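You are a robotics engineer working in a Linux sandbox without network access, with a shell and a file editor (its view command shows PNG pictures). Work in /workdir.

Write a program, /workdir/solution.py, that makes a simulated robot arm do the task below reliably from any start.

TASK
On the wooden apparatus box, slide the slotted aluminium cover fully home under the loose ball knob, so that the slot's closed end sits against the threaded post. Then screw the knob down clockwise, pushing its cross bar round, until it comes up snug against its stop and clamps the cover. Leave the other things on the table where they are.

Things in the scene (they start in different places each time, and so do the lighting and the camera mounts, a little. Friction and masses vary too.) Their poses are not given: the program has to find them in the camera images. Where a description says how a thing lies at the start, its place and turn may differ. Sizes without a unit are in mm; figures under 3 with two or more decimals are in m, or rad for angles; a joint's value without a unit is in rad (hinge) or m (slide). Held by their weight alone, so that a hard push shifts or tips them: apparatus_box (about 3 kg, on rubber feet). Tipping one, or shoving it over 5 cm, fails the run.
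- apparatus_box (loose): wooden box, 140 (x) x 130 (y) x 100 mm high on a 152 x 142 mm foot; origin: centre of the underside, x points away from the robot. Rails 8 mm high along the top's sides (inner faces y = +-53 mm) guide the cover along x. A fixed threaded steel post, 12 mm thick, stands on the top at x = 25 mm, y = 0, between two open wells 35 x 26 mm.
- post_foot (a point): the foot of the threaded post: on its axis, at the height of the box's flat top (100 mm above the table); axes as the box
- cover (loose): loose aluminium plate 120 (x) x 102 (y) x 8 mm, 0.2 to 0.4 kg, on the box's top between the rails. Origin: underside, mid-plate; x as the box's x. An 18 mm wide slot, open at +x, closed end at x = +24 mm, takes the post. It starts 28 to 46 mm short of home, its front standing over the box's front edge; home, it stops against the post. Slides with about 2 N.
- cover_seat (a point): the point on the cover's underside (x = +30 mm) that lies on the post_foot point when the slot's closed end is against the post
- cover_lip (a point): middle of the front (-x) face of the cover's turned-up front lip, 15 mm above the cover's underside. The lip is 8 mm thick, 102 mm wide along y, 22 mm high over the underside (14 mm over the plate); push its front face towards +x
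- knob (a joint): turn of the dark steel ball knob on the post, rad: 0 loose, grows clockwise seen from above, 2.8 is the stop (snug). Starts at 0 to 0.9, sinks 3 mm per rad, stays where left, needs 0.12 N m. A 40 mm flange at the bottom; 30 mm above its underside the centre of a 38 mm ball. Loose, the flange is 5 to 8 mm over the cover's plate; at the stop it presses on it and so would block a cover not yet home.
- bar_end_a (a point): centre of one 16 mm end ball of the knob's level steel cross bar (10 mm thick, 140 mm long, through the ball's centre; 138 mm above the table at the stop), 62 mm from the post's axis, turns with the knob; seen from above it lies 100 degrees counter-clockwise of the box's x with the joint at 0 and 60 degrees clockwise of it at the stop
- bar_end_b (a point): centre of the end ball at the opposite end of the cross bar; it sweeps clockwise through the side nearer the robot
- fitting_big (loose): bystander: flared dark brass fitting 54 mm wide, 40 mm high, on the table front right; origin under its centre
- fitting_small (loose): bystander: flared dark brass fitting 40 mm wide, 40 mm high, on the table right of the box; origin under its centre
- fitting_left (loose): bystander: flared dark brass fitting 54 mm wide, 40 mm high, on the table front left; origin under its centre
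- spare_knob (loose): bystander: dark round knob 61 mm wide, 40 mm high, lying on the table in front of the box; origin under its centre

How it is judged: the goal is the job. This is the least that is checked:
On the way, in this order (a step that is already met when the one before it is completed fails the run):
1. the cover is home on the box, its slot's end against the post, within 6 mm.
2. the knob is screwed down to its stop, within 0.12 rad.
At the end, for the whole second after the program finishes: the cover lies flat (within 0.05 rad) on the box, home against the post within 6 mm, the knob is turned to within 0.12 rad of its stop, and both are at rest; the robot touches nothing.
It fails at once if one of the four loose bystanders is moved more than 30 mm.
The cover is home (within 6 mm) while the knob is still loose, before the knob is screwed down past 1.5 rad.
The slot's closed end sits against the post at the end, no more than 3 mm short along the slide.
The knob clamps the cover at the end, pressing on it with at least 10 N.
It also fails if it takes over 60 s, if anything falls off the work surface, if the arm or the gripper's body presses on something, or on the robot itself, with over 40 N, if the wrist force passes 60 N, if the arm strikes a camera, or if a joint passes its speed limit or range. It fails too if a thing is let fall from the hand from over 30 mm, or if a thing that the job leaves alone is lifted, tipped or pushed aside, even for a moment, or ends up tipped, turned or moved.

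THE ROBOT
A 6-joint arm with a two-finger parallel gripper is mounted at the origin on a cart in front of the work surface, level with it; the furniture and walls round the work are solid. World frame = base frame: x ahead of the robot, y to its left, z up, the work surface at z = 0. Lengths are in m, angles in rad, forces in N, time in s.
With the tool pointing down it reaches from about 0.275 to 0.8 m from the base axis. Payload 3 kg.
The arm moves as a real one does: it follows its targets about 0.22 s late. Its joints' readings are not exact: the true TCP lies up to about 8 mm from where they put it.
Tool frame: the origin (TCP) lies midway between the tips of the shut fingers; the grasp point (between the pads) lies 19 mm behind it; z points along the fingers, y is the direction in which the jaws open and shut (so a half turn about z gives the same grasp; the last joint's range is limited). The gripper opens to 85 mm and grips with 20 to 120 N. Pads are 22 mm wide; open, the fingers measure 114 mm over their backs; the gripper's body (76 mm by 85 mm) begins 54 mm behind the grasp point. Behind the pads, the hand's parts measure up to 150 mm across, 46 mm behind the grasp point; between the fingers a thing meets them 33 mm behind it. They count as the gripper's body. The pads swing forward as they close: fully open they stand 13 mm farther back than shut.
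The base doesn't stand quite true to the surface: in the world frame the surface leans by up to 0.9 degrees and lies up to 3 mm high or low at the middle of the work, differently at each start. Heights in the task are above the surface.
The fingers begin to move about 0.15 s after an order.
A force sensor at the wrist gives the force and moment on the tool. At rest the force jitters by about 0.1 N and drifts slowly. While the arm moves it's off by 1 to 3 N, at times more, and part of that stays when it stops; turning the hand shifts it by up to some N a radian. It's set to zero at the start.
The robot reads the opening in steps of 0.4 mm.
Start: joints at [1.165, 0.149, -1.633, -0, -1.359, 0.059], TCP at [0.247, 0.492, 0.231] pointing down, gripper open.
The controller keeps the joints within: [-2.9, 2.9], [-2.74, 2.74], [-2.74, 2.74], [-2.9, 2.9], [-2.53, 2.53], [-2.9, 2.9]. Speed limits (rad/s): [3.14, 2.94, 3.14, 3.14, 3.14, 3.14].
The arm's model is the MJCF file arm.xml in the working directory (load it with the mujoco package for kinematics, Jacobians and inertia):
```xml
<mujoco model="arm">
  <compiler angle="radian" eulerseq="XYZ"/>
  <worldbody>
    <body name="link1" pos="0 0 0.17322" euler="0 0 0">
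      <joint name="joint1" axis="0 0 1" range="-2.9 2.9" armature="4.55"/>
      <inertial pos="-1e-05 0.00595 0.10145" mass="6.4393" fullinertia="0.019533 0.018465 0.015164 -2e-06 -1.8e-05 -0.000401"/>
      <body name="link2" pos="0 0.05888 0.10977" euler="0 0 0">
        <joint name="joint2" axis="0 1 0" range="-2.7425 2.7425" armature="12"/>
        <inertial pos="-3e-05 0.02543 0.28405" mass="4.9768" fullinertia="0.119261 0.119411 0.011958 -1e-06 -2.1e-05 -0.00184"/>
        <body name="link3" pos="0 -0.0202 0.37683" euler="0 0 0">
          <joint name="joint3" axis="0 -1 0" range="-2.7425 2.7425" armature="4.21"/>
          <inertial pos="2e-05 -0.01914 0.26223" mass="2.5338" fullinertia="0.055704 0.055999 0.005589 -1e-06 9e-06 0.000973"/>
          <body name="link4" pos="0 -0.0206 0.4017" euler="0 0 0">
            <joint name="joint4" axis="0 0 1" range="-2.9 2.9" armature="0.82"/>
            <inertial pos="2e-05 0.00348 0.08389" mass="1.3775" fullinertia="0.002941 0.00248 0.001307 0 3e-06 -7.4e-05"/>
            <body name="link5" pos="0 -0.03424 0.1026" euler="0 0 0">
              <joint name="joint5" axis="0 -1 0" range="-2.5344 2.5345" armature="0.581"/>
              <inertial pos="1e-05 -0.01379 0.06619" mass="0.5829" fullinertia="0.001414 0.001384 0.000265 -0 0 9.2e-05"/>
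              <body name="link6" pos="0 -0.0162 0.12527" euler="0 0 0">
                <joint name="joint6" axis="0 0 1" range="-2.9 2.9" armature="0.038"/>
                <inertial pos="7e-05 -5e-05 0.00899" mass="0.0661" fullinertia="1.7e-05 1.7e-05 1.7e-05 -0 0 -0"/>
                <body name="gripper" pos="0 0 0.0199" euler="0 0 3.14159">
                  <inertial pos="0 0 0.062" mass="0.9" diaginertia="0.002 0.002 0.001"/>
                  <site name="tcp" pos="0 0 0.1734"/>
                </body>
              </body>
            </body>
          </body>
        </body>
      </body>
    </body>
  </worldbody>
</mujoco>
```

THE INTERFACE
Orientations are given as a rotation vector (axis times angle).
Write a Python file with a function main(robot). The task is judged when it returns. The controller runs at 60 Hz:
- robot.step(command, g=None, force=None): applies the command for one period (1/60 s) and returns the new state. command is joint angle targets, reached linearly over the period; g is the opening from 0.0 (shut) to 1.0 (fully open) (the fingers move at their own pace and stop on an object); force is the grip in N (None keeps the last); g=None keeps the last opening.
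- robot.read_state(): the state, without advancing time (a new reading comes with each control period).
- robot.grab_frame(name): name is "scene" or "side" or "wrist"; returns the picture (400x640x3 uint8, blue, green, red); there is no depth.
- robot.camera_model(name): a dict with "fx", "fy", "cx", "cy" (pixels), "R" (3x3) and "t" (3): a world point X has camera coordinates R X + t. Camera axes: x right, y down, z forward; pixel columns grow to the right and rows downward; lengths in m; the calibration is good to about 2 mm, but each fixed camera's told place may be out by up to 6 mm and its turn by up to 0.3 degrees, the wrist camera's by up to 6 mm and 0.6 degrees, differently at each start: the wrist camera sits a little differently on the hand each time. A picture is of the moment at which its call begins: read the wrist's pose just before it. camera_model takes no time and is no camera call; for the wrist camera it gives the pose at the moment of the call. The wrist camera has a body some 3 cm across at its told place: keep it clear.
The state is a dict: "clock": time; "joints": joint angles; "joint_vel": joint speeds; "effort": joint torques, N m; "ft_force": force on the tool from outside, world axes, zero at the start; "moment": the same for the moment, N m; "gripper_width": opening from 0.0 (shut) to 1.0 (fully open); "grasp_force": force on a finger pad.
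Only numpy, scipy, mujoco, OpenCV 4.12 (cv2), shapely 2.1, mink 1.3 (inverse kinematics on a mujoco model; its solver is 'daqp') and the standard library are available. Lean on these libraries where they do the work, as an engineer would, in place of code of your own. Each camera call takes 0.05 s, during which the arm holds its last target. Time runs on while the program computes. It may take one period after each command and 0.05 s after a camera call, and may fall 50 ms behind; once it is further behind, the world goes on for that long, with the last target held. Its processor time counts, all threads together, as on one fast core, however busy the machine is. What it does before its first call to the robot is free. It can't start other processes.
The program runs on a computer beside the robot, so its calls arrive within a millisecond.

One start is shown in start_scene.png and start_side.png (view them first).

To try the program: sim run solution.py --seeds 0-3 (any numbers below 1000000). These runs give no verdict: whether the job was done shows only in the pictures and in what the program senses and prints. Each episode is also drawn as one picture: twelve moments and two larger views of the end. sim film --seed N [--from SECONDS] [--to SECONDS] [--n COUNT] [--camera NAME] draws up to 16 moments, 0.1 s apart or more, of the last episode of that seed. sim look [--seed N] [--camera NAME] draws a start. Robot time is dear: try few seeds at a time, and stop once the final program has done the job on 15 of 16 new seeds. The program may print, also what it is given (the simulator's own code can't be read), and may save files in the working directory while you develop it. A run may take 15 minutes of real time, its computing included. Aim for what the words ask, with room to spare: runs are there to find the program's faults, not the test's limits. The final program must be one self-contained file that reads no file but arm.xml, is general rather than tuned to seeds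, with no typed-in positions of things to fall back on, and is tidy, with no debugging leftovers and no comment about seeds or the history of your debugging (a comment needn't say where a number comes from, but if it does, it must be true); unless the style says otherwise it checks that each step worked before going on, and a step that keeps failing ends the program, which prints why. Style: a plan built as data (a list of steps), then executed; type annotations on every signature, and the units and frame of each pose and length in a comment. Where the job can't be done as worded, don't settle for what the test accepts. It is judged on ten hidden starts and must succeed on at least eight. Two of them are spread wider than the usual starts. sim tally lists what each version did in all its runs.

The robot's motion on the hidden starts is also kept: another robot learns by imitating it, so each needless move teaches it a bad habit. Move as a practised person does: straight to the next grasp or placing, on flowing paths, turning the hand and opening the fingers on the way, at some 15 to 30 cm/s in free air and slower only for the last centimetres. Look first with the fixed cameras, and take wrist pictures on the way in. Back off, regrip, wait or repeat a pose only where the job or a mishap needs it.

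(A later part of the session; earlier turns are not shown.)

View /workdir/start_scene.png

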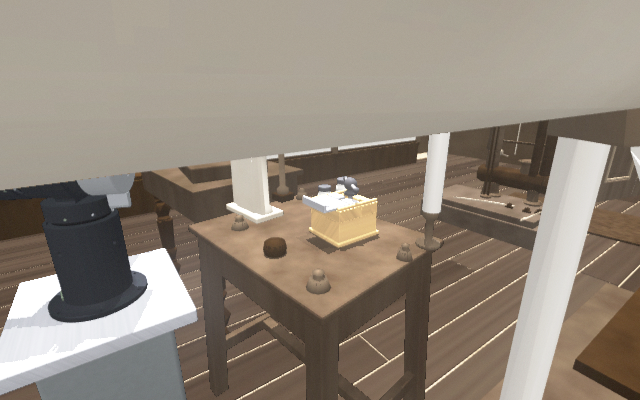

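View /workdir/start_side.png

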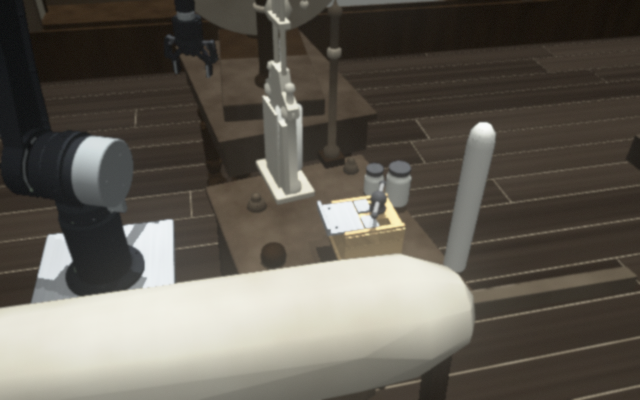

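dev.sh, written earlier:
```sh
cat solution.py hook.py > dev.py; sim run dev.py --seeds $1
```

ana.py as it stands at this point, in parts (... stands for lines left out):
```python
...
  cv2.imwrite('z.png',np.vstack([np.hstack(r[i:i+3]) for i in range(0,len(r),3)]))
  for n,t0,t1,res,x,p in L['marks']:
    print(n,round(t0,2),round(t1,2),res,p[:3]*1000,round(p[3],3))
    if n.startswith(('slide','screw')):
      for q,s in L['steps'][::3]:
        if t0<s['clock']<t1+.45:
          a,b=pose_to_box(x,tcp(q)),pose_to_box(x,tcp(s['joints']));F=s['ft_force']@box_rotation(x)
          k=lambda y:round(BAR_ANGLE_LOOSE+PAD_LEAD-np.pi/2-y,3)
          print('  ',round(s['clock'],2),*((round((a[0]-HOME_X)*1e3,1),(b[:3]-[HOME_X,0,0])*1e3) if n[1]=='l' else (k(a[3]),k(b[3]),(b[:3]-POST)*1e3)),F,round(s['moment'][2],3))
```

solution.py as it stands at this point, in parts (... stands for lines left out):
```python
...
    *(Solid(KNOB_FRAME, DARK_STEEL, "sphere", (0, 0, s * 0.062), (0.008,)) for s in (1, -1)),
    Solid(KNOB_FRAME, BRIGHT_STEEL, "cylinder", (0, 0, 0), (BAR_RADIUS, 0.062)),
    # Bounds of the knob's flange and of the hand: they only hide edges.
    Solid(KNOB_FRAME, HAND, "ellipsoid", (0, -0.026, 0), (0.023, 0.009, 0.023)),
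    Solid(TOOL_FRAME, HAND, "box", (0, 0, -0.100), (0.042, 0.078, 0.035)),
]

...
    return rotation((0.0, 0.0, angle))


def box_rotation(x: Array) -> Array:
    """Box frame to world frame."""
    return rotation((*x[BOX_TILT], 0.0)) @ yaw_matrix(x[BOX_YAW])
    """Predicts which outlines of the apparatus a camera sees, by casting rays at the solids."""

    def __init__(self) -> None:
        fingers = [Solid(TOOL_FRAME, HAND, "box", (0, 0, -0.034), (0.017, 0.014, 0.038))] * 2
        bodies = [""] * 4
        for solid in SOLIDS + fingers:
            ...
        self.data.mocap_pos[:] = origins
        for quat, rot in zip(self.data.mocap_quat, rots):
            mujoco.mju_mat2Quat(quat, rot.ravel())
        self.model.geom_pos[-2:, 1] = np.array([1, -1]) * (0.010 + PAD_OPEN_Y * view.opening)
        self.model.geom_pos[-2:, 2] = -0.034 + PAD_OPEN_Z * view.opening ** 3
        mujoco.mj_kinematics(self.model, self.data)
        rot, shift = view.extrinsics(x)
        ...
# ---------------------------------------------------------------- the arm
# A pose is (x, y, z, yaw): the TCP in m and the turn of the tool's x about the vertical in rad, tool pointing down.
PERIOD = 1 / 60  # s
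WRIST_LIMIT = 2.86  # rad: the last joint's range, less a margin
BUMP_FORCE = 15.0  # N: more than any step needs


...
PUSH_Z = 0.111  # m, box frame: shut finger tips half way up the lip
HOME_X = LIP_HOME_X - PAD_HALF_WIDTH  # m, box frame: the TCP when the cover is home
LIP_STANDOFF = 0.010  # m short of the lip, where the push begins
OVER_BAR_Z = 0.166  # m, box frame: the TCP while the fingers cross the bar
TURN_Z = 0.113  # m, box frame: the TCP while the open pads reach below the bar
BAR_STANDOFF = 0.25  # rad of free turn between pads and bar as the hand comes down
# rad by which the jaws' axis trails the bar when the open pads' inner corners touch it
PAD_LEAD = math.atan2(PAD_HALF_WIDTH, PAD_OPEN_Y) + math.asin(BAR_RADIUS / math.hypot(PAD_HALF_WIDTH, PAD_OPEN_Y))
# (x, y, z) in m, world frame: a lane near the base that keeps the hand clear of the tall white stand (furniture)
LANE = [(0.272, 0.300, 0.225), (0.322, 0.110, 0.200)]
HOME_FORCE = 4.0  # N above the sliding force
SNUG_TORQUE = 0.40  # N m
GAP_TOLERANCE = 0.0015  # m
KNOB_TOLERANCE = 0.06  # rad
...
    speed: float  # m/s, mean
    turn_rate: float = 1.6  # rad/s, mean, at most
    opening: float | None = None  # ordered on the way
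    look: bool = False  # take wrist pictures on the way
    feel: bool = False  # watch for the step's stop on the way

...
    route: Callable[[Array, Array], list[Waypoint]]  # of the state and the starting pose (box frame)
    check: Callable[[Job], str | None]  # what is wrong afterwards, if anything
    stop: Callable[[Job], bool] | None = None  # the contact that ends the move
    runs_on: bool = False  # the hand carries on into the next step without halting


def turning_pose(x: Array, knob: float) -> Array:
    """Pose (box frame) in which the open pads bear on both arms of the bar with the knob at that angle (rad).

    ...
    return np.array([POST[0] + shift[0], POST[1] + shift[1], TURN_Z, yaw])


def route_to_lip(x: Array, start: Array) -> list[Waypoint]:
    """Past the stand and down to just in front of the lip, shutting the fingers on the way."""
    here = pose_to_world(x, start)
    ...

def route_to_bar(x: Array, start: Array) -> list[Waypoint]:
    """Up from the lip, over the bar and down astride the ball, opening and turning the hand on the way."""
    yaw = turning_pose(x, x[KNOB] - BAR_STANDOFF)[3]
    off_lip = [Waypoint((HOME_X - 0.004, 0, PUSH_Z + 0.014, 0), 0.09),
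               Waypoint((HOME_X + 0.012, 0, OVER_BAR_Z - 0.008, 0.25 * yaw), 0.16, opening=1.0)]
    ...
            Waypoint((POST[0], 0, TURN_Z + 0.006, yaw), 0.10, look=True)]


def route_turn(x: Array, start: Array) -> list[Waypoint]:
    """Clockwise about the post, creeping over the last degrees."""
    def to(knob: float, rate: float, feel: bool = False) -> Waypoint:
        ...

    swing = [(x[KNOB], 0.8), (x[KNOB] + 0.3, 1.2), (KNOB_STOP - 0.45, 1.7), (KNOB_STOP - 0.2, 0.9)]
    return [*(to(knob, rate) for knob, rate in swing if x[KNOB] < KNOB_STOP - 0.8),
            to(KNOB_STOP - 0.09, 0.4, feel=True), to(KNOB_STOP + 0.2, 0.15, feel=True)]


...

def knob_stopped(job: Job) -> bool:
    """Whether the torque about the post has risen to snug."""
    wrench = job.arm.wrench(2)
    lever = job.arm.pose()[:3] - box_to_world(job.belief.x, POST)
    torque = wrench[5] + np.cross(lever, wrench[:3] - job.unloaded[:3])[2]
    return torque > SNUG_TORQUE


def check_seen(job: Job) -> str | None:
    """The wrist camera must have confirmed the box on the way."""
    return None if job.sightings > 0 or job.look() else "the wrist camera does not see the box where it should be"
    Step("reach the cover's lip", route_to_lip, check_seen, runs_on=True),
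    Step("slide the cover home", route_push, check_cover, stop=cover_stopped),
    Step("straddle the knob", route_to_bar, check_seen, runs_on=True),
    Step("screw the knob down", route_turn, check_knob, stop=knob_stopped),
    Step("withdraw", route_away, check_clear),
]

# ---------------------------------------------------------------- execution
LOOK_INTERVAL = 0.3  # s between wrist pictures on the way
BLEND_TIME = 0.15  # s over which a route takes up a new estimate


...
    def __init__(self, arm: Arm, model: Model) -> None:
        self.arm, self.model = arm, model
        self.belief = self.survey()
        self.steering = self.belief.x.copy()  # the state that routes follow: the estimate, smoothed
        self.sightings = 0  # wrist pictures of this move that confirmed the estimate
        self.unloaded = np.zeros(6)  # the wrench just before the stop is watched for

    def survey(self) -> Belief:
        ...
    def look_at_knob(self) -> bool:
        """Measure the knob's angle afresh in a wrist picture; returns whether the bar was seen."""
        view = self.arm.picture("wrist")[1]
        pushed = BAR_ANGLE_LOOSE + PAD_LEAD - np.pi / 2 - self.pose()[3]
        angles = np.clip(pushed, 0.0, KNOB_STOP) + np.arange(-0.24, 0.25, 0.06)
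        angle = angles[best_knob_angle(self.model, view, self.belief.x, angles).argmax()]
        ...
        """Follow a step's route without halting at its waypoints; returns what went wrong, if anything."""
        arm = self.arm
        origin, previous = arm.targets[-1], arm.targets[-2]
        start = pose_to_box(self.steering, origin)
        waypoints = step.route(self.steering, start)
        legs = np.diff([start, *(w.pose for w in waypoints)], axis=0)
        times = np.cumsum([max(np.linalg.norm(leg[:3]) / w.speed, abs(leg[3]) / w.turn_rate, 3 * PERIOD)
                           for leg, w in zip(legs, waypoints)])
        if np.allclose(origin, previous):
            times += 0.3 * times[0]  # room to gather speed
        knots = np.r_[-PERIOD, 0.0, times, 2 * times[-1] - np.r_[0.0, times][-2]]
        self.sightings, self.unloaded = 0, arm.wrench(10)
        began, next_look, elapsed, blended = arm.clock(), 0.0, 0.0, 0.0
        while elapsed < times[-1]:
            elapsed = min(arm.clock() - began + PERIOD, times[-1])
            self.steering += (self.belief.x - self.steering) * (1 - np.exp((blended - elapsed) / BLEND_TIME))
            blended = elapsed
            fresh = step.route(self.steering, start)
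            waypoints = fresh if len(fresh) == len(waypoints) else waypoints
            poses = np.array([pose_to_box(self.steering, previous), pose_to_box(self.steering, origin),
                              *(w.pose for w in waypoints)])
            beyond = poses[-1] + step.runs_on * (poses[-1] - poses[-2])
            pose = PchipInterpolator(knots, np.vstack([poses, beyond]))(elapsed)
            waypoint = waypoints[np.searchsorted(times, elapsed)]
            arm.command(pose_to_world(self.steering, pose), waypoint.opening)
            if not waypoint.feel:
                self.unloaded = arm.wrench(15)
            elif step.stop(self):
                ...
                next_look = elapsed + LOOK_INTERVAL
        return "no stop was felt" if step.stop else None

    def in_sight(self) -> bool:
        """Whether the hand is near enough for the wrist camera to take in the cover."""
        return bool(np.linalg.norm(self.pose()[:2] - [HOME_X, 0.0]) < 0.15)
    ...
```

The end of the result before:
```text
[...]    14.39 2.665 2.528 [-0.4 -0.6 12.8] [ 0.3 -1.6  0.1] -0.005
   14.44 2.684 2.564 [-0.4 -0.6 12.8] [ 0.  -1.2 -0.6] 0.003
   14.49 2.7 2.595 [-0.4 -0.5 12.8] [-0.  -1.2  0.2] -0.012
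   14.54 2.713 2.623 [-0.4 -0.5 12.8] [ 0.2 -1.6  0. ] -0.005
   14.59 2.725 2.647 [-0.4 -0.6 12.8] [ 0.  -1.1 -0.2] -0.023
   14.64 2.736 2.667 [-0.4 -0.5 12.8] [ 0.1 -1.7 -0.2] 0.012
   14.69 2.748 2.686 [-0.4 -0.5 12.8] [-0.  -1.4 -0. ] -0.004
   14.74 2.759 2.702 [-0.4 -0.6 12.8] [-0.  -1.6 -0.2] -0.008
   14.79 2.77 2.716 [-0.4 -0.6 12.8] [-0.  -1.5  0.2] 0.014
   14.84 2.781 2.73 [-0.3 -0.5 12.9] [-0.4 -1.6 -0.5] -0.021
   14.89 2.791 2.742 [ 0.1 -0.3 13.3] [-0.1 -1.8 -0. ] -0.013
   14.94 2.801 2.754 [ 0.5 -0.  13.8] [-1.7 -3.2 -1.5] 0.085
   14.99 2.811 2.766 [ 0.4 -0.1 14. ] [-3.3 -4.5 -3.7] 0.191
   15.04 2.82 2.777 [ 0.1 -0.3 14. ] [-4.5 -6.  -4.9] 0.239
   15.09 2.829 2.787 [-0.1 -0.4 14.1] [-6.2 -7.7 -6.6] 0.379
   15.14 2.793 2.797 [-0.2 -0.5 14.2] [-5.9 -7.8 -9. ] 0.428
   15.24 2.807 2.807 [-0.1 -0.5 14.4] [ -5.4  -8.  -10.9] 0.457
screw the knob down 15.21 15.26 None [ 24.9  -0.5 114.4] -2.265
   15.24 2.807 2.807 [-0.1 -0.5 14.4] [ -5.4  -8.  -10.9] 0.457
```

View /workdir/z.png

View /workdir/pics/film_31_0.png

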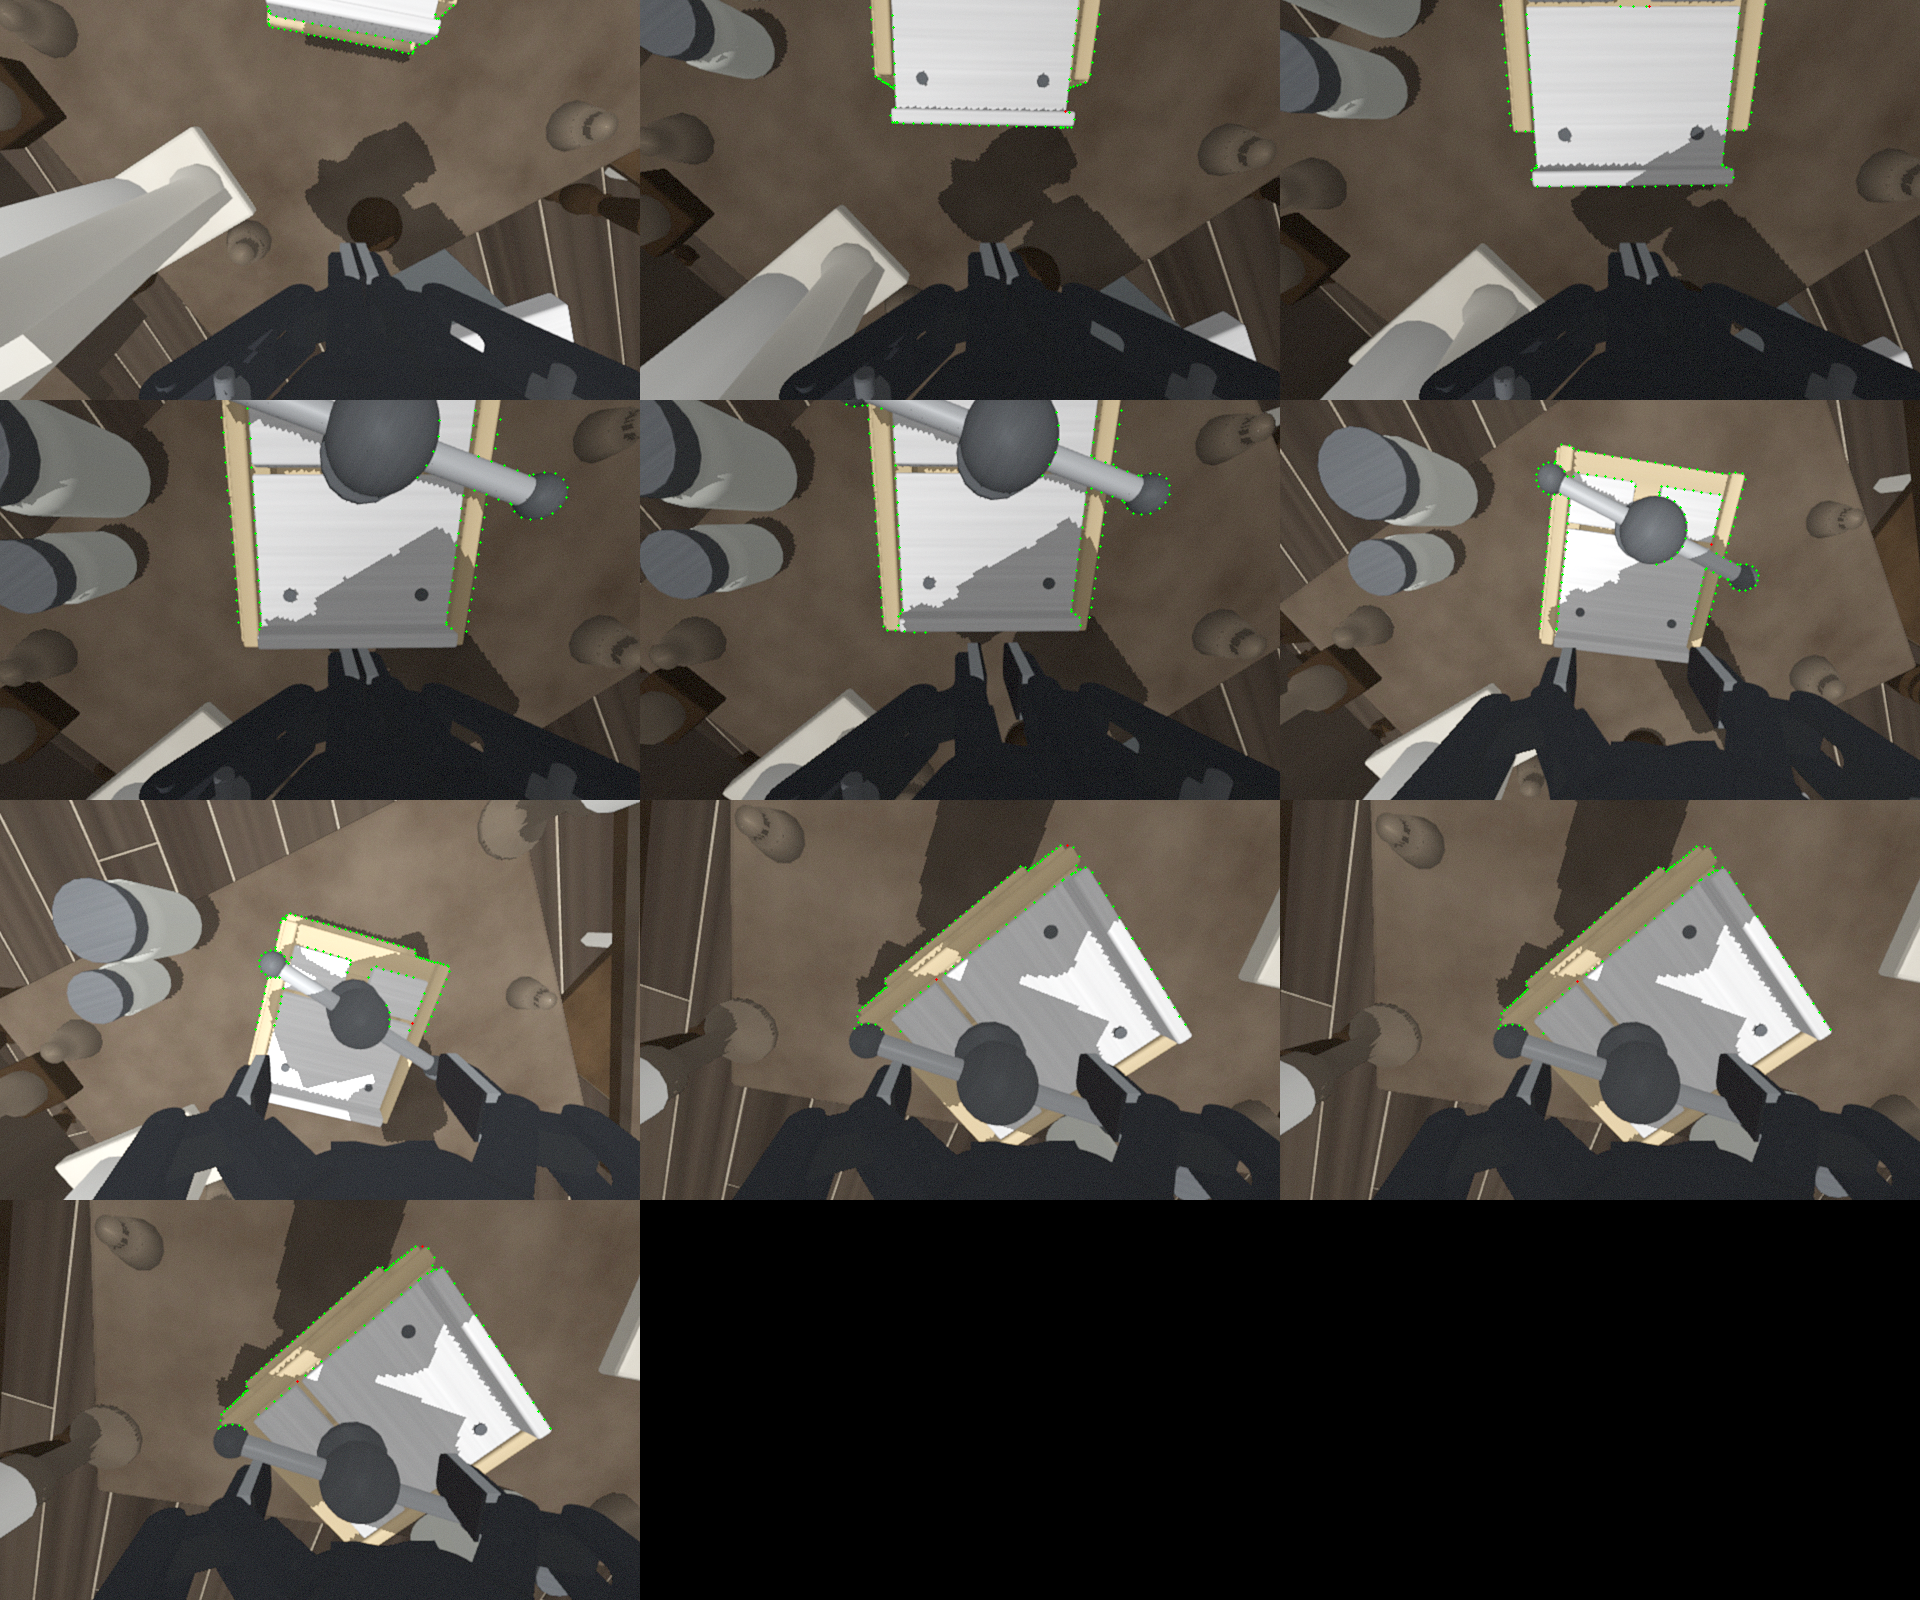

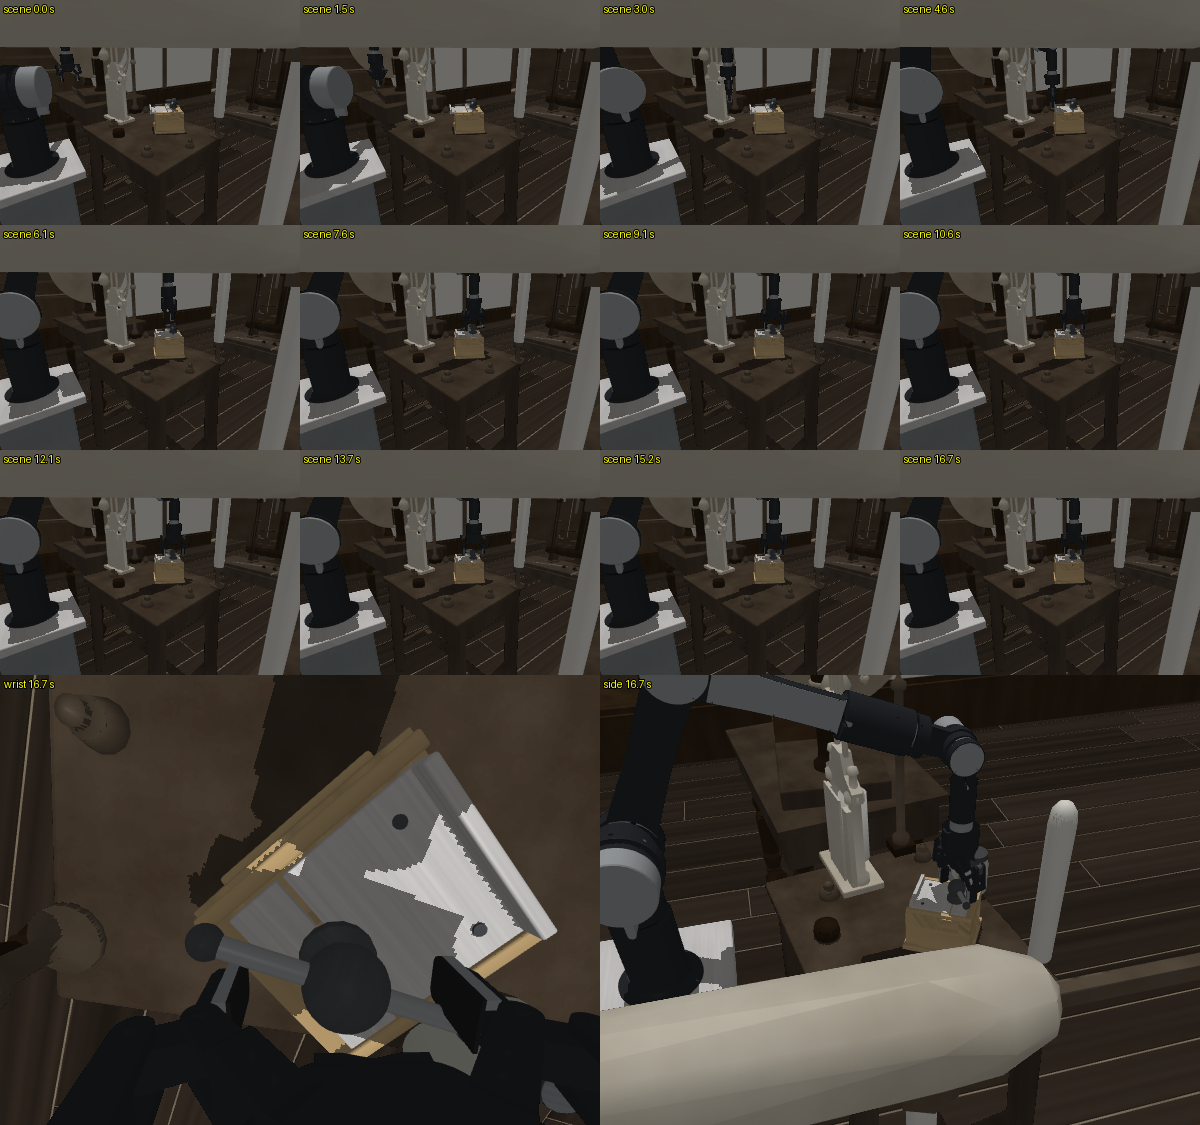

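```bash
cd /workdir; python - <<'E'
s=open('solution.py').read()
def rep(a,b):
    global s
    assert s.count(a)==1,a
    s=s.replace(a,b)
def between(a,b,new):
    global s
    i=s.index(a);j=s.index(b,i);s=s[:i]+new+s[j:]
rep('(0, -0.026, 0), (0.023, 0.009, 0.023)','(0, -0.026, 0), (0.0215, 0.007, 0.0215)')
rep('(0, 0, -0.100), (0.042, 0.078, 0.035)','(0, 0, -0.085), (0.018, 0.078, 0.020)')
rep('(0, 0, -0.034), (0.017, 0.014, 0.038)','(0, 0, -0.030), (0.013, 0.009, 0.032)')
rep('(0.010 + PAD_OPEN_Y * view.opening)','(0.007 + PAD_OPEN_Y * view.opening)')
rep('-0.034 + PAD_OPEN_Z * view.opening ** 3','-0.030 + tip_z(view.opening)')
rep('''def box_rotation(''','''def tip_z(opening: float) -> float:
    """Where the finger tips are along the tool's z (m) at an opening (0..1): they swing back as they open."""
    return PAD_OPEN_Z * opening ** 2.7


def pad_lead(opening: float | Array) -> float | Array:
    """Angle (rad) by which the jaws' axis trails the bar when the pads' inner corners bear on it."""
    half = PAD_OPEN_Y * opening
    return np.arctan2(PAD_HALF_WIDTH, half) + np.arcsin(BAR_RADIUS / np.hypot(PAD_HALF_WIDTH, half))


def box_rotation(''')
between('TURN_Z =','BAR_STANDOFF','TIP_BELOW_BAR = 0.012  # m by which the finger tips reach below the bar\'s axis\n')
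between('# rad by which the jaws','# (x, y, z) in m, world','''OVERDRIVE = 0.16  # rad the hand may turn past the stop, since the fingers give under load
NARROWEST = 0.58  # opening that still clears the ball
''')
between('def turning_pose','def route_to_lip','''def least_yaw(x: Array) -> float:
    """The most clockwise yaw (rad, box frame) that the last joint allows with the hand over the post."""
    post = box_to_world(x, POST)
    return math.atan2(post[1], post[0]) + math.asin(ARM_OFFSET / math.hypot(*post[:2])) - WRIST_LIMIT - x[BOX_YAW]


def turning_opening(x: Array) -> float:
    """The widest opening (0..1) with which the last joint has range for the whole turn: narrower jaws lead more."""
    openings = np.linspace(1.0, NARROWEST, 8)
    lead = least_yaw(x) - (BAR_ANGLE_LOOSE - KNOB_STOP - OVERDRIVE - np.pi / 2)
    return float(np.interp(lead, pad_lead(openings), openings))


def turning_pose(x: Array, knob: float) -> Array:
    """Pose (box frame) in which the pads bear on both arms of the bar with the knob at that angle (rad)."""
    opening = turning_opening(x)
    tips = BAR_Z_SNUG + KNOB_SINK * max(KNOB_STOP - knob, 0.0) - TIP_BELOW_BAR
    yaw = BAR_ANGLE_LOOSE - knob + pad_lead(opening) - np.pi / 2
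    return np.array([POST[0], POST[1], tips + tip_z(opening), max(yaw, least_yaw(x))])


''')
rep('WRIST_LIMIT = 2.86  # rad: the last joint\'s range, less a margin\n','WRIST_LIMIT = 2.87  # rad: the last joint\'s range, less a margin\nARM_OFFSET = 0.0324  # m by which the tool stands beside the plane in which the arm bends\n')
between('    yaw = turning_pose(x, x[KNOB] - BAR','def route_turn','''    opening = turning_opening(x)
    _, _, low, yaw = turning_pose(x, x[KNOB] - BAR_STANDOFF)
    high = OVER_BAR_Z + tip_z(opening)
    off_lip = [Waypoint((HOME_X - 0.004, 0, PUSH_Z + 0.014, 0), 0.09),
               Waypoint((HOME_X + 0.012, 0, high - 0.008, 0.25 * yaw), 0.16, opening=opening)]
    return [*(off_lip if start[0] < HOME_X + 0.01 else []),
            Waypoint((POST[0] - 0.030, 0, high, 0.85 * yaw), 0.18, opening=opening, look=True),
            Waypoint((POST[0], 0, high - 0.012, yaw), 0.13, look=True),
            Waypoint((POST[0], 0, low + 0.004, yaw), 0.10, look=True)]


''')
rep('OVER_BAR_Z = 0.166  # m, box frame: the TCP while the fingers cross the bar','OVER_BAR_Z = 0.178  # m, box frame: the finger tips as they cross the bar')
rep('to(KNOB_STOP - 0.09, 0.4, feel=True), to(KNOB_STOP + 0.2, 0.15, feel=True)]','to(KNOB_STOP, 0.45, feel=True), to(KNOB_STOP + OVERDRIVE, 0.2, feel=True),\n            Waypoint(turning_pose(x, KNOB_STOP + OVERDRIVE), 0.06, feel=True, dwell=0.5)]')
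rep('''    look: bool = False ''','''    dwell: float = 0.05  # s that the leg takes at least
    look: bool = False ''')
rep('/ w.turn_rate, 3 * PERIOD)','/ w.turn_rate, w.dwell)')
rep('''    runs_on: bool''','''    balance: bool = False  # shift the hand until both pads push equally
    runs_on: bool''')
rep('stop=knob_stopped)','stop=knob_stopped, balance=True)')
between('    wrench = job.arm.wrench(2)\n','def check_seen','    return job.arm.wrench(2)[5] > SNUG_TORQUE\n\n\n')
rep('SNUG_TORQUE = 0.40','SNUG_TORQUE = 1.0')
rep('HOME_FORCE = 4.0','HOME_FORCE = 3.0')
rep('BAR_ANGLE_LOOSE + PAD_LEAD - np.pi / 2 - self.pose()[3]','BAR_ANGLE_LOOSE + pad_lead(view.opening) - np.pi / 2 - self.pose()[3]')
rep('''        start = pose_to_box(self.steering, origin)
        waypoints = step.route(self.steering, start)''','''        self.steering = self.belief.x.copy()
        start = pose_to_box(self.steering, origin)
        waypoints = step.route(self.steering, start)''')
rep('''            fresh = step.route(self.steering, start)
''','''            start = pose_to_box(self.steering, origin)
            fresh = step.route(self.steering, start)
''')
rep('''            poses = np.array([pose_to_box(self.steering, previous), pose_to_box(self.steering, origin),
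                              *(w.pose for w in waypoints)])''','''            poses = np.array([pose_to_box(self.steering, previous), start, *(w.pose for w in waypoints)])''')
rep('''            if not waypoint.feel:''','''            if step.balance:
                self.balance()
            if not waypoint.feel:''')
rep('''    def in_sight(''','''    def balance(self) -> None:
        """While the pads drive the bar, a net force across it means the post lies that way: correct the estimate."""
        wrench, tool_rot = self.arm.wrench(2), self.arm.tool()[0]
        if wrench[5] > 0.07:
            across = yaw_matrix(-pad_lead(turning_opening(self.steering))) @ tool_rot[:, 0]
            shift = BALANCE_GAIN * PERIOD * np.clip((wrench[:3] - self.idle[:3]) @ across, -5.0, 5.0) * across
            self.belief = self.belief.moved(BOX_XYZ, self.belief.x[BOX_XYZ] + shift)
            self.steering[BOX_XYZ] += shift

    def in_sight(''')
rep('''        self.sightings, self.unloaded = 0, arm.wrench(10)''','''        self.sightings = 0''')
rep('''        self.unloaded = np.zeros(6) ''','''        self.idle = np.zeros(6)  # the wrench when the hand last moved freely
        self.unloaded = np.zeros(6) ''')
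rep('''            if step.balance:
''','''            if step.stop is None:
                self.idle = arm.wrench(20)
            if step.balance:
''')
rep('BLEND_TIME =','BALANCE_GAIN = 0.0004  # m/s per N\nBLEND_TIME =')
open('solution.py','w').write(s)
a=open('ana.py').read().replace('+PAD_LEAD','+pad_lead(turning_opening(x))').replace("round(s['moment'][2],3))","round(s['moment'][2],3),round(s['gripper_width'],3),round(s['joints'][5],2))").replace("('slide','screw')","('screw',)").replace('t1+.45','t1+.6')
open('ana.py','w').write(a)
E
sh dev.sh 0; python ana.py
```

```text
seed 0: ran (13.06 s, 0.38 s of it while the program computed)
  peaks (forces smoothed over 0.04 s; joint_speed as a share of its limit): {'wrist_N': 17.58, 'joint_speed': 0.59}
  printed:
    screw the knob down: the hand bumped into something
    Done: cover 0.3 mm short of home, knob at 2.80 rad
    data/r1799225555.51_431636.pkl
seed 0 drawn, picture: /workdir/pics/film_32_0.png
1 run
2.86 True xyz [617.5 -25.9   7.2] tilt [ 0.3 -0. ] yaw -30.8 gap 31.7 knob 0.482 cam [ 3.   3.  -0.9] [ 0.1 -0.  -0.1] 82 0.99
3.16 True xyz [617.1 -25.5   7. ] tilt [0.4 0.1] yaw -30.7 gap 32.0 knob 0.482 cam [ 3.   3.  -0.9] [ 0.1 -0.  -0.1] 93 0.98
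3.46 True xyz [617.3 -25.5   7.3] tilt [ 0.5 -0.1] yaw -30.5 gap 31.8 knob 0.483 cam [ 3.   3.  -0.9] [ 0.1 -0.1 -0.1] 81 0.99
5.01 True xyz [616.8 -26.4   7.2] tilt [ 0.7 -0.3] yaw -30.7 gap -0.5 knob 0.479 cam [ 3.   3.1 -1. ] [ 0.1 -0.1 -0.2] 117 0.99
5.53 True xyz [616.9 -26.4   7.4] tilt [ 0.7 -0.3] yaw -30.6 gap -0.4 knob 0.485 cam [ 3.   3.1 -1. ] [ 0.1 -0.1 -0.2] 131 0.99
5.84 True xyz [616.8 -26.5   7.3] tilt [ 0.7 -0.4] yaw -30.6 gap -0.2 knob 0.484 cam [ 3.   3.1 -1. ] [ 0.1 -0.1 -0.2] 189 0.99
6.16 True xyz [616.7 -26.9   7. ] tilt [ 0.7 -0.4] yaw -30.6 gap -0.2 knob 0.485 cam [ 2.9  3.2 -1. ] [ 0.1 -0.1 -0.2] 151 0.98
9.61 True xyz [616.8 -28.4   6.1] tilt [ 0.5 -0.3] yaw -30.6 gap 0.4 knob 0.551 cam [ 3.3  3.4 -1.3] [ 0.1 -0.2 -0.2] 127 0.72
9.66 True xyz [616.7 -28.2   5.9] tilt [ 0.4 -0.3] yaw -30.6 gap 0.2 knob 2.804 cam [ 3.3  3.3 -1.4] [ 0.1 -0.3 -0.2] 125 0.95
10.47 True xyz [616.6 -28.4   5.8] tilt [ 0.4 -0.3] yaw -30.6 gap 0.2 knob 2.811 cam [ 3.4  3.3 -1.4] [ 0.1 -0.3 -0.3] 146 0.97
11.66 True xyz [616.7 -28.4   5.9] tilt [ 0.4 -0.3] yaw -30.6 gap 0.3 knob 2.798 cam [ 3.5  3.3 -1.4] [ 0.1 -0.3 -0.3] 193 0.96
reach the cover's lip 0.47 3.58 None [-130.7   -0.5  113.8] -0.004
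slide the cover home 3.58 5.01 None [-75.7  -0.1 110.9] 0.0
straddle the knob 5.06 6.39 None [ 21.5   0.4 154.8] 0.371
screw the knob down 6.39 9.66 the hand bumped into something [ 25.2  -0.5 120.5] -2.094
   6.44 0.244 0.236 [-1.8  1.8 51.3] [ 0.5 -0.3 -0.4] -0.006 0.831 0.15
   6.49 0.272 0.235 [ 0.3  2.6 47.1] [ 0.8 -0.2 -0.3] -0.025 0.831 0.15
   6.54 0.314 0.235 [ 0.9  2.7 42.6] [ 0.9 -0.8  0.1] -0.027 0.831 0.15
   6.59 0.364 0.245 [ 0.6  2.3 38.2] [ 0.8 -0.5 -0.8] -0.001 0.831 0.16
   6.64 0.418 0.264 [ 0.1  1.8 34.6] [ 1.2 -0.4 -0.2] -0.028 0.831 0.18
   6.69 0.471 0.291 [-0.2  1.6 32.2] [1.6 0.3 0.1] -0.019 0.831 0.2
   6.74 0.521 0.327 [-0.2  1.5 30.7] [ 0.9 -0.4  0.1] -0.007 0.831 0.24
   6.79 0.576 0.367 [-0.   1.6 29.8] [ 1.  -0.6 -0.2] -0.004 0.831 0.28
   6.84 0.636 0.412 [ 0.1  1.6 29.2] [ 1.3 -0.4  0.4] -0.007 0.831 0.32
   6.89 0.699 0.459 [ 0.2  1.6 28.7] [ 1.2 -0.6  1.1] -0.01 0.831 0.37
   6.94 0.766 0.51 [ 0.1  1.7 28.3] [-0.6  0.2  1.8] 0.13 0.831 0.42
   6.99 0.835 0.565 [ 0.1  1.6 28. ] [ 0.6 -0.1  2.4] 0.115 0.831 0.48
   7.04 0.911 0.624 [ 0.2  1.7 27.9] [ 0.6 -1.1  2.3] 0.119 0.831 0.54
   7.09 0.993 0.686 [ 0.3  1.7 27.7] [ 0.4 -1.3  2.2] 0.145 0.831 0.6
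   7.14 1.079 0.752 [ 0.3  1.7 27.5] [ 1.2 -1.7  3. ] 0.138 0.831 0.66
   7.19 1.168 0.823 [ 0.4  1.7 27.3] [ 1.9 -2.4  2.7] 0.139 0.831 0.73
   7.24 1.261 0.898 [ 0.4  1.7 27.1] [ 2.7 -2.9  1.1] 0.132 0.831 0.81
   7.29 1.356 0.977 [ 0.5  1.7 26.8] [ 2.8 -4.3  1.1] 0.156 0.831 0.89
   7.34 1.452 1.061 [ 0.5  1.7 26.6] [ 4.5 -4.3  1.7] 0.148 0.831 0.97
   7.39 1.549 1.148 [ 0.5  1.7 26.3] [ 2.8 -4.4  2.9] 0.157 0.831 1.06
   7.44 1.646 1.237 [ 0.5  1.7 26. ] [ 2.3 -4.   1.2] 0.147 0.831 1.15
   7.49 1.742 1.329 [ 0.5  1.7 25.7] [ 2.9 -4.4  2.3] 0.153 0.831 1.24
   7.54 1.835 1.423 [ 0.6  1.6 25.4] [ 2.9 -3.5  1.3] 0.146 0.831 1.33
   7.59 1.926 1.518 [ 0.7  1.3 25.2] [ 3.1 -4.7  1.4] 0.161 0.831 1.43
   7.64 2.013 1.612 [ 0.9  1.  24.9] [ 2.9 -5.3  1.6] 0.149 0.831 1.52
   7.69 2.096 1.706 [ 0.9  0.8 24.6] [ 2.2 -5.1  2.3] 0.149 0.831 1.62
   7.74 2.174 1.798 [ 0.9  0.7 24.3] [ 2.2 -5.1  2.2] 0.15 0.831 1.71
   7.79 2.246 1.887 [ 1.   0.5 24. ] [ 2.4 -5.   2.3] 0.139 0.831 1.8
   7.84 2.311 1.973 [ 1.   0.4 23.8] [ 2.6 -5.2  2.5] 0.16 0.831 1.88
   7.89 2.368 2.055 [ 1.   0.3 23.5] [ 2.4 -5.   2.7] 0.128 0.831 1.96
   7.94 2.421 2.131 [ 1.   0.2 23.3] [ 1.6 -5.7  3. ] 0.161 0.831 2.04
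   7.99 2.471 2.203 [ 0.9  0.1 23. ] [ 1.5 -7.   2.3] 0.144 0.831 2.11
   8.04 2.517 2.269 [ 0.8 -0.  22.8] [ 1.1 -5.9  2. ] 0.146 0.831 2.18
   8.09 2.558 2.33 [ 0.7 -0.1 22.6] [ 0.5 -5.6  2.6] 0.135 0.831 2.24
   8.14 2.593 2.386 [ 0.6 -0.2 22.4] [ 0.5 -6.5  2.6] 0.136 0.831 2.3
   8.19 2.624 2.438 [ 0.5 -0.3 22.2] [ 0.  -5.3  2.7] 0.12 0.831 2.35
   8.24 2.652 2.485 [ 0.4 -0.4 22. ] [ 0.1 -5.5  2.8] 0.119 0.831 2.39
   8.29 2.679 2.527 [ 0.3 -0.5 21.8] [ 0.3 -5.3  2.3] 0.129 0.831 2.44
   8.34 2.703 2.564 [ 0.2 -0.5 21.7] [-0.5 -5.7  3.4] 0.12 0.831 2.47
   8.39 2.726 2.599 [ 0.1 -0.6 21.5] [-0.6 -5.4  3.1] 0.129 0.831 2.51
   8.44 2.747 2.63 [ 0.1 -0.6 21.3] [-0.9 -5.4  3.1] 0.129 0.831 2.54
   8.49 2.766 2.659 [-0.  -0.6 21.2] [-0.9 -4.8  3.7] 0.128 0.831 2.57
   8.54 2.783 2.685 [-0.1 -0.7 21.1] [-0.8 -4.8  4. ] 0.174 0.831 2.59
   8.59 2.799 2.709 [-0.1 -0.7 21. ] [-0.6 -5.4  5.2] 0.213 0.831 2.62
   8.64 2.813 2.73 [-0.1 -0.7 20.9] [-0.5 -6.4  6.5] 0.284 0.831 2.64
   8.69 2.828 2.75 [-0.1 -0.7 20.9] [-0.7 -6.   7.8] 0.346 0.831 2.66
   8.74 2.842 2.768 [-0.1 -0.8 20.8] [-0.3 -5.9  9. ] 0.384 0.831 2.68
   8.79 2.856 2.785 [-0.2 -0.8 20.8] [-0.2 -5.9  9.8] 0.434 0.831 2.69
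   8.84 2.87 2.801 [-0.2 -0.8 20.8] [-0.7 -6.2 10.7] 0.481 0.831 2.71
   8.89 2.883 2.817 [-0.2 -0.8 20.7] [-0.5 -6.5 11.9] 0.523 0.831 2.73
   8.94 2.896 2.831 [-0.2 -0.8 20.7] [-0.5 -6.7 12.8] 0.614 0.831 2.74
   8.99 2.841 2.845 [-0.2 -0.8 20.7] [-0.5 -7.1 15.6] 0.897 0.831 2.75
   9.04 2.818 2.857 [-0.2 -0.8 20.7] [-0.8 -7.3 16.9] 1.167 0.831 2.77
   9.09 2.795 2.858 [-0.2 -0.8 20.7] [-1.  -7.2 17. ] 1.173 0.831 2.77
   9.14 2.772 2.851 [-0.2 -0.8 20.7] [-0.4 -6.5 15.8] 0.81 0.831 2.76
   9.19 2.749 2.837 [-0.2 -0.8 20.6] [-0.2 -5.   9.4] 0.364 0.831 2.75
   9.24 2.726 2.819 [-0.3 -0.8 20.5] [-0.6 -2.7  3.3] 0.107 0.831 2.73
   9.29 2.703 2.799 [-0.3 -0.7 20.5] [ 0.2 -1.3 -0.2] -0.007 0.831 2.71
   9.34 2.695 2.778 [-0.3 -0.7 20.5] [ 0.2 -1.1 -0.1] -0.017 0.831 2.69
   9.39 2.695 2.757 [-0.3 -0.7 20.5] [-0.4 -1.6  0.2] -0.012 0.831 2.67
   9.44 2.695 2.739 [-0.3 -0.7 20.5] [-0.3 -1.4  0.7] -0.002 0.831 2.65
   9.49 2.695 2.725 [-0.3 -0.7 20.5] [-0.1 -1.6  0.1] 0.002 0.831 2.63
   9.54 2.695 2.715 [-0.3 -0.7 20.5] [ 0.2 -1.4 -0.3] -0.003 0.831 2.62
   9.59 2.695 2.708 [-0.2 -0.7 20.5] [ 0.4 -1.4  0.3] -0.018 0.831 2.62
   9.74 2.698 2.699 [ 0.1 -0.5 20.5] [-0.1 -1.7  0.4] -0.006 0.831 2.61
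   9.79 2.71 2.698 [-0.2 -0.7 20.1] [-0.2 -1.5  0.1] -0.011 0.831 2.61
   9.84 2.73 2.698 [-0.5 -0.8 19.8] [ 0.2 -1.6  0.3] -0.026 0.831 2.61
   9.89 2.753 2.698 [-0.6 -0.9 19.6] [-0.1 -1.9  0.3] -0.023 0.831 2.61
   9.94 2.775 2.707 [-0.7 -1.  19.2] [-0.1 -1.3 -0. ] 0.007 0.831 2.62
   9.99 2.794 2.72 [-0.8 -1.  18.6] [-0.5 -1.2 -0.1] 0.002 0.831 2.63
   10.04 2.808 2.736 [-0.9 -1.1 18.1] [-0.4 -1.2 -0. ] 0.007 0.831 2.64
   10.09 2.822 2.752 [-0.7 -1.  17.5] [ 0.2 -1.3  0.2] -0.007 0.831 2.66
   10.14 2.835 2.769 [-0.7 -1.  17.1] [-0.2 -1.  -0.3] -0.007 0.831 2.68
   10.19 2.849 2.785 [-0.7 -1.  16.9] [-0.3 -0.9  0.3] -0.011 0.831 2.69
   10.24 2.863 2.8 [-0.7 -1.  16.7] [-0.1 -1.1  0.5] 0.01 0.831 2.71
screw the knob down 9.71 10.47 None [ 24.8  -1.1 116.9] -2.257
   9.74 2.698 2.7 [ 0.5 -0.7 20.6] [-0.1 -1.7  0.4] -0.006 0.831 2.61
   9.79 2.711 2.698 [ 0.1 -0.9 20.3] [-0.2 -1.5  0.1] -0.011 0.831 2.61
   9.84 2.73 2.698 [-0.2 -1.1 19.9] [ 0.2 -1.6  0.3] -0.026 0.831 2.61
   9.89 2.753 2.699 [-0.3 -1.1 19.8] [-0.1 -1.9  0.3] -0.023 0.831 2.61
   9.94 2.776 2.708 [-0.4 -1.2 19.4] [-0.1 -1.3 -0. ] 0.007 0.831 2.62
   9.99 2.795 2.721 [-0.5 -1.3 18.8] [-0.5 -1.2 -0.1] 0.002 0.831 2.63
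   10.04 2.809 2.736 [-0.5 -1.3 18.2] [-0.4 -1.2 -0. ] 0.007 0.831 2.64
   10.09 2.822 2.753 [-0.4 -1.2 17.7] [ 0.2 -1.3  0.2] -0.007 0.831 2.66
   10.14 2.836 2.769 [-0.4 -1.2 17.3] [-0.2 -1.  -0.3] -0.007 0.831 2.68
   10.19 2.85 2.785 [-0.4 -1.2 17.1] [-0.3 -0.9  0.3] -0.011 0.831 2.69
   10.24 2.863 2.8 [-0.4 -1.3 16.9] [-0.1 -1.1  0.5] 0.01 0.831 2.71
   10.29 2.877 2.815 [-0.4 -1.2 16.9] [ 1.9 -0.3  1. ] 0.116 0.831 2.72
   10.34 2.89 2.829 [-0.2 -1.1 16.8] [ 0.7 -0.9  1.2] 0.456 0.831 2.74
   10.39 2.902 2.843 [-0.2 -1.1 16.9] [ 0.5 -1.   1.4] 0.821 0.831 2.75
   10.44 2.914 2.856 [-0.2 -1.1 16.9] [ 0.2 -1.   2.1] 1.123 0.831 2.77
   10.54 2.855 2.875 [-0.2 -1.1 16.9] [ 0.6 -1.4  2.2] 1.548 0.831 2.78
   10.59 2.84 2.875 [-0.2 -1.1 16.9] [ 0.6 -1.3  2.2] 1.576 0.831 2.78
   10.64 2.811 2.872 [-0.2 -1.1 16.9] [ 0.7 -1.8  1.9] 1.341 0.831 2.78
   10.69 2.773 2.863 [-0.2 -1.1 16.9] [ 0.8 -1.1  2.2] 0.934 0.831 2.77
   10.74 2.733 2.849 [-0.2 -1.1 16.9] [ 0.8 -1.2  1.8] 0.589 0.831 2.76
   10.79 2.696 2.83 [-0.2 -1.1 16.8] [ 0.  -1.8  1.3] 0.248 0.831 2.74
   10.84 2.667 2.804 [-0.2 -1.1 16.8] [ 0.2 -1.6 -0.1] -0.006 0.831 2.71
   10.89 2.651 2.775 [-0.2 -1.1 16.8] [ 0.4 -1.6  0.3] -0.027 0.831 2.68
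   10.94 2.65 2.746 [-0.2 -1.1 16.8] [ 0.4 -1.6 -0.1] -0.024 0.831 2.65
   10.99 2.65 2.72 [-0.2 -1.1 16.8] [-0.1 -1.5 -0.2] -0.015 0.831 2.63
   11.04 2.65 2.7 [-0.2 -1.1 16.8] [ 0.2 -1.5  0.2] -0.011 0.831 2.61
withdraw 10.53 11.41 None [ 25.1  -0.5 163.5] -2.046
```

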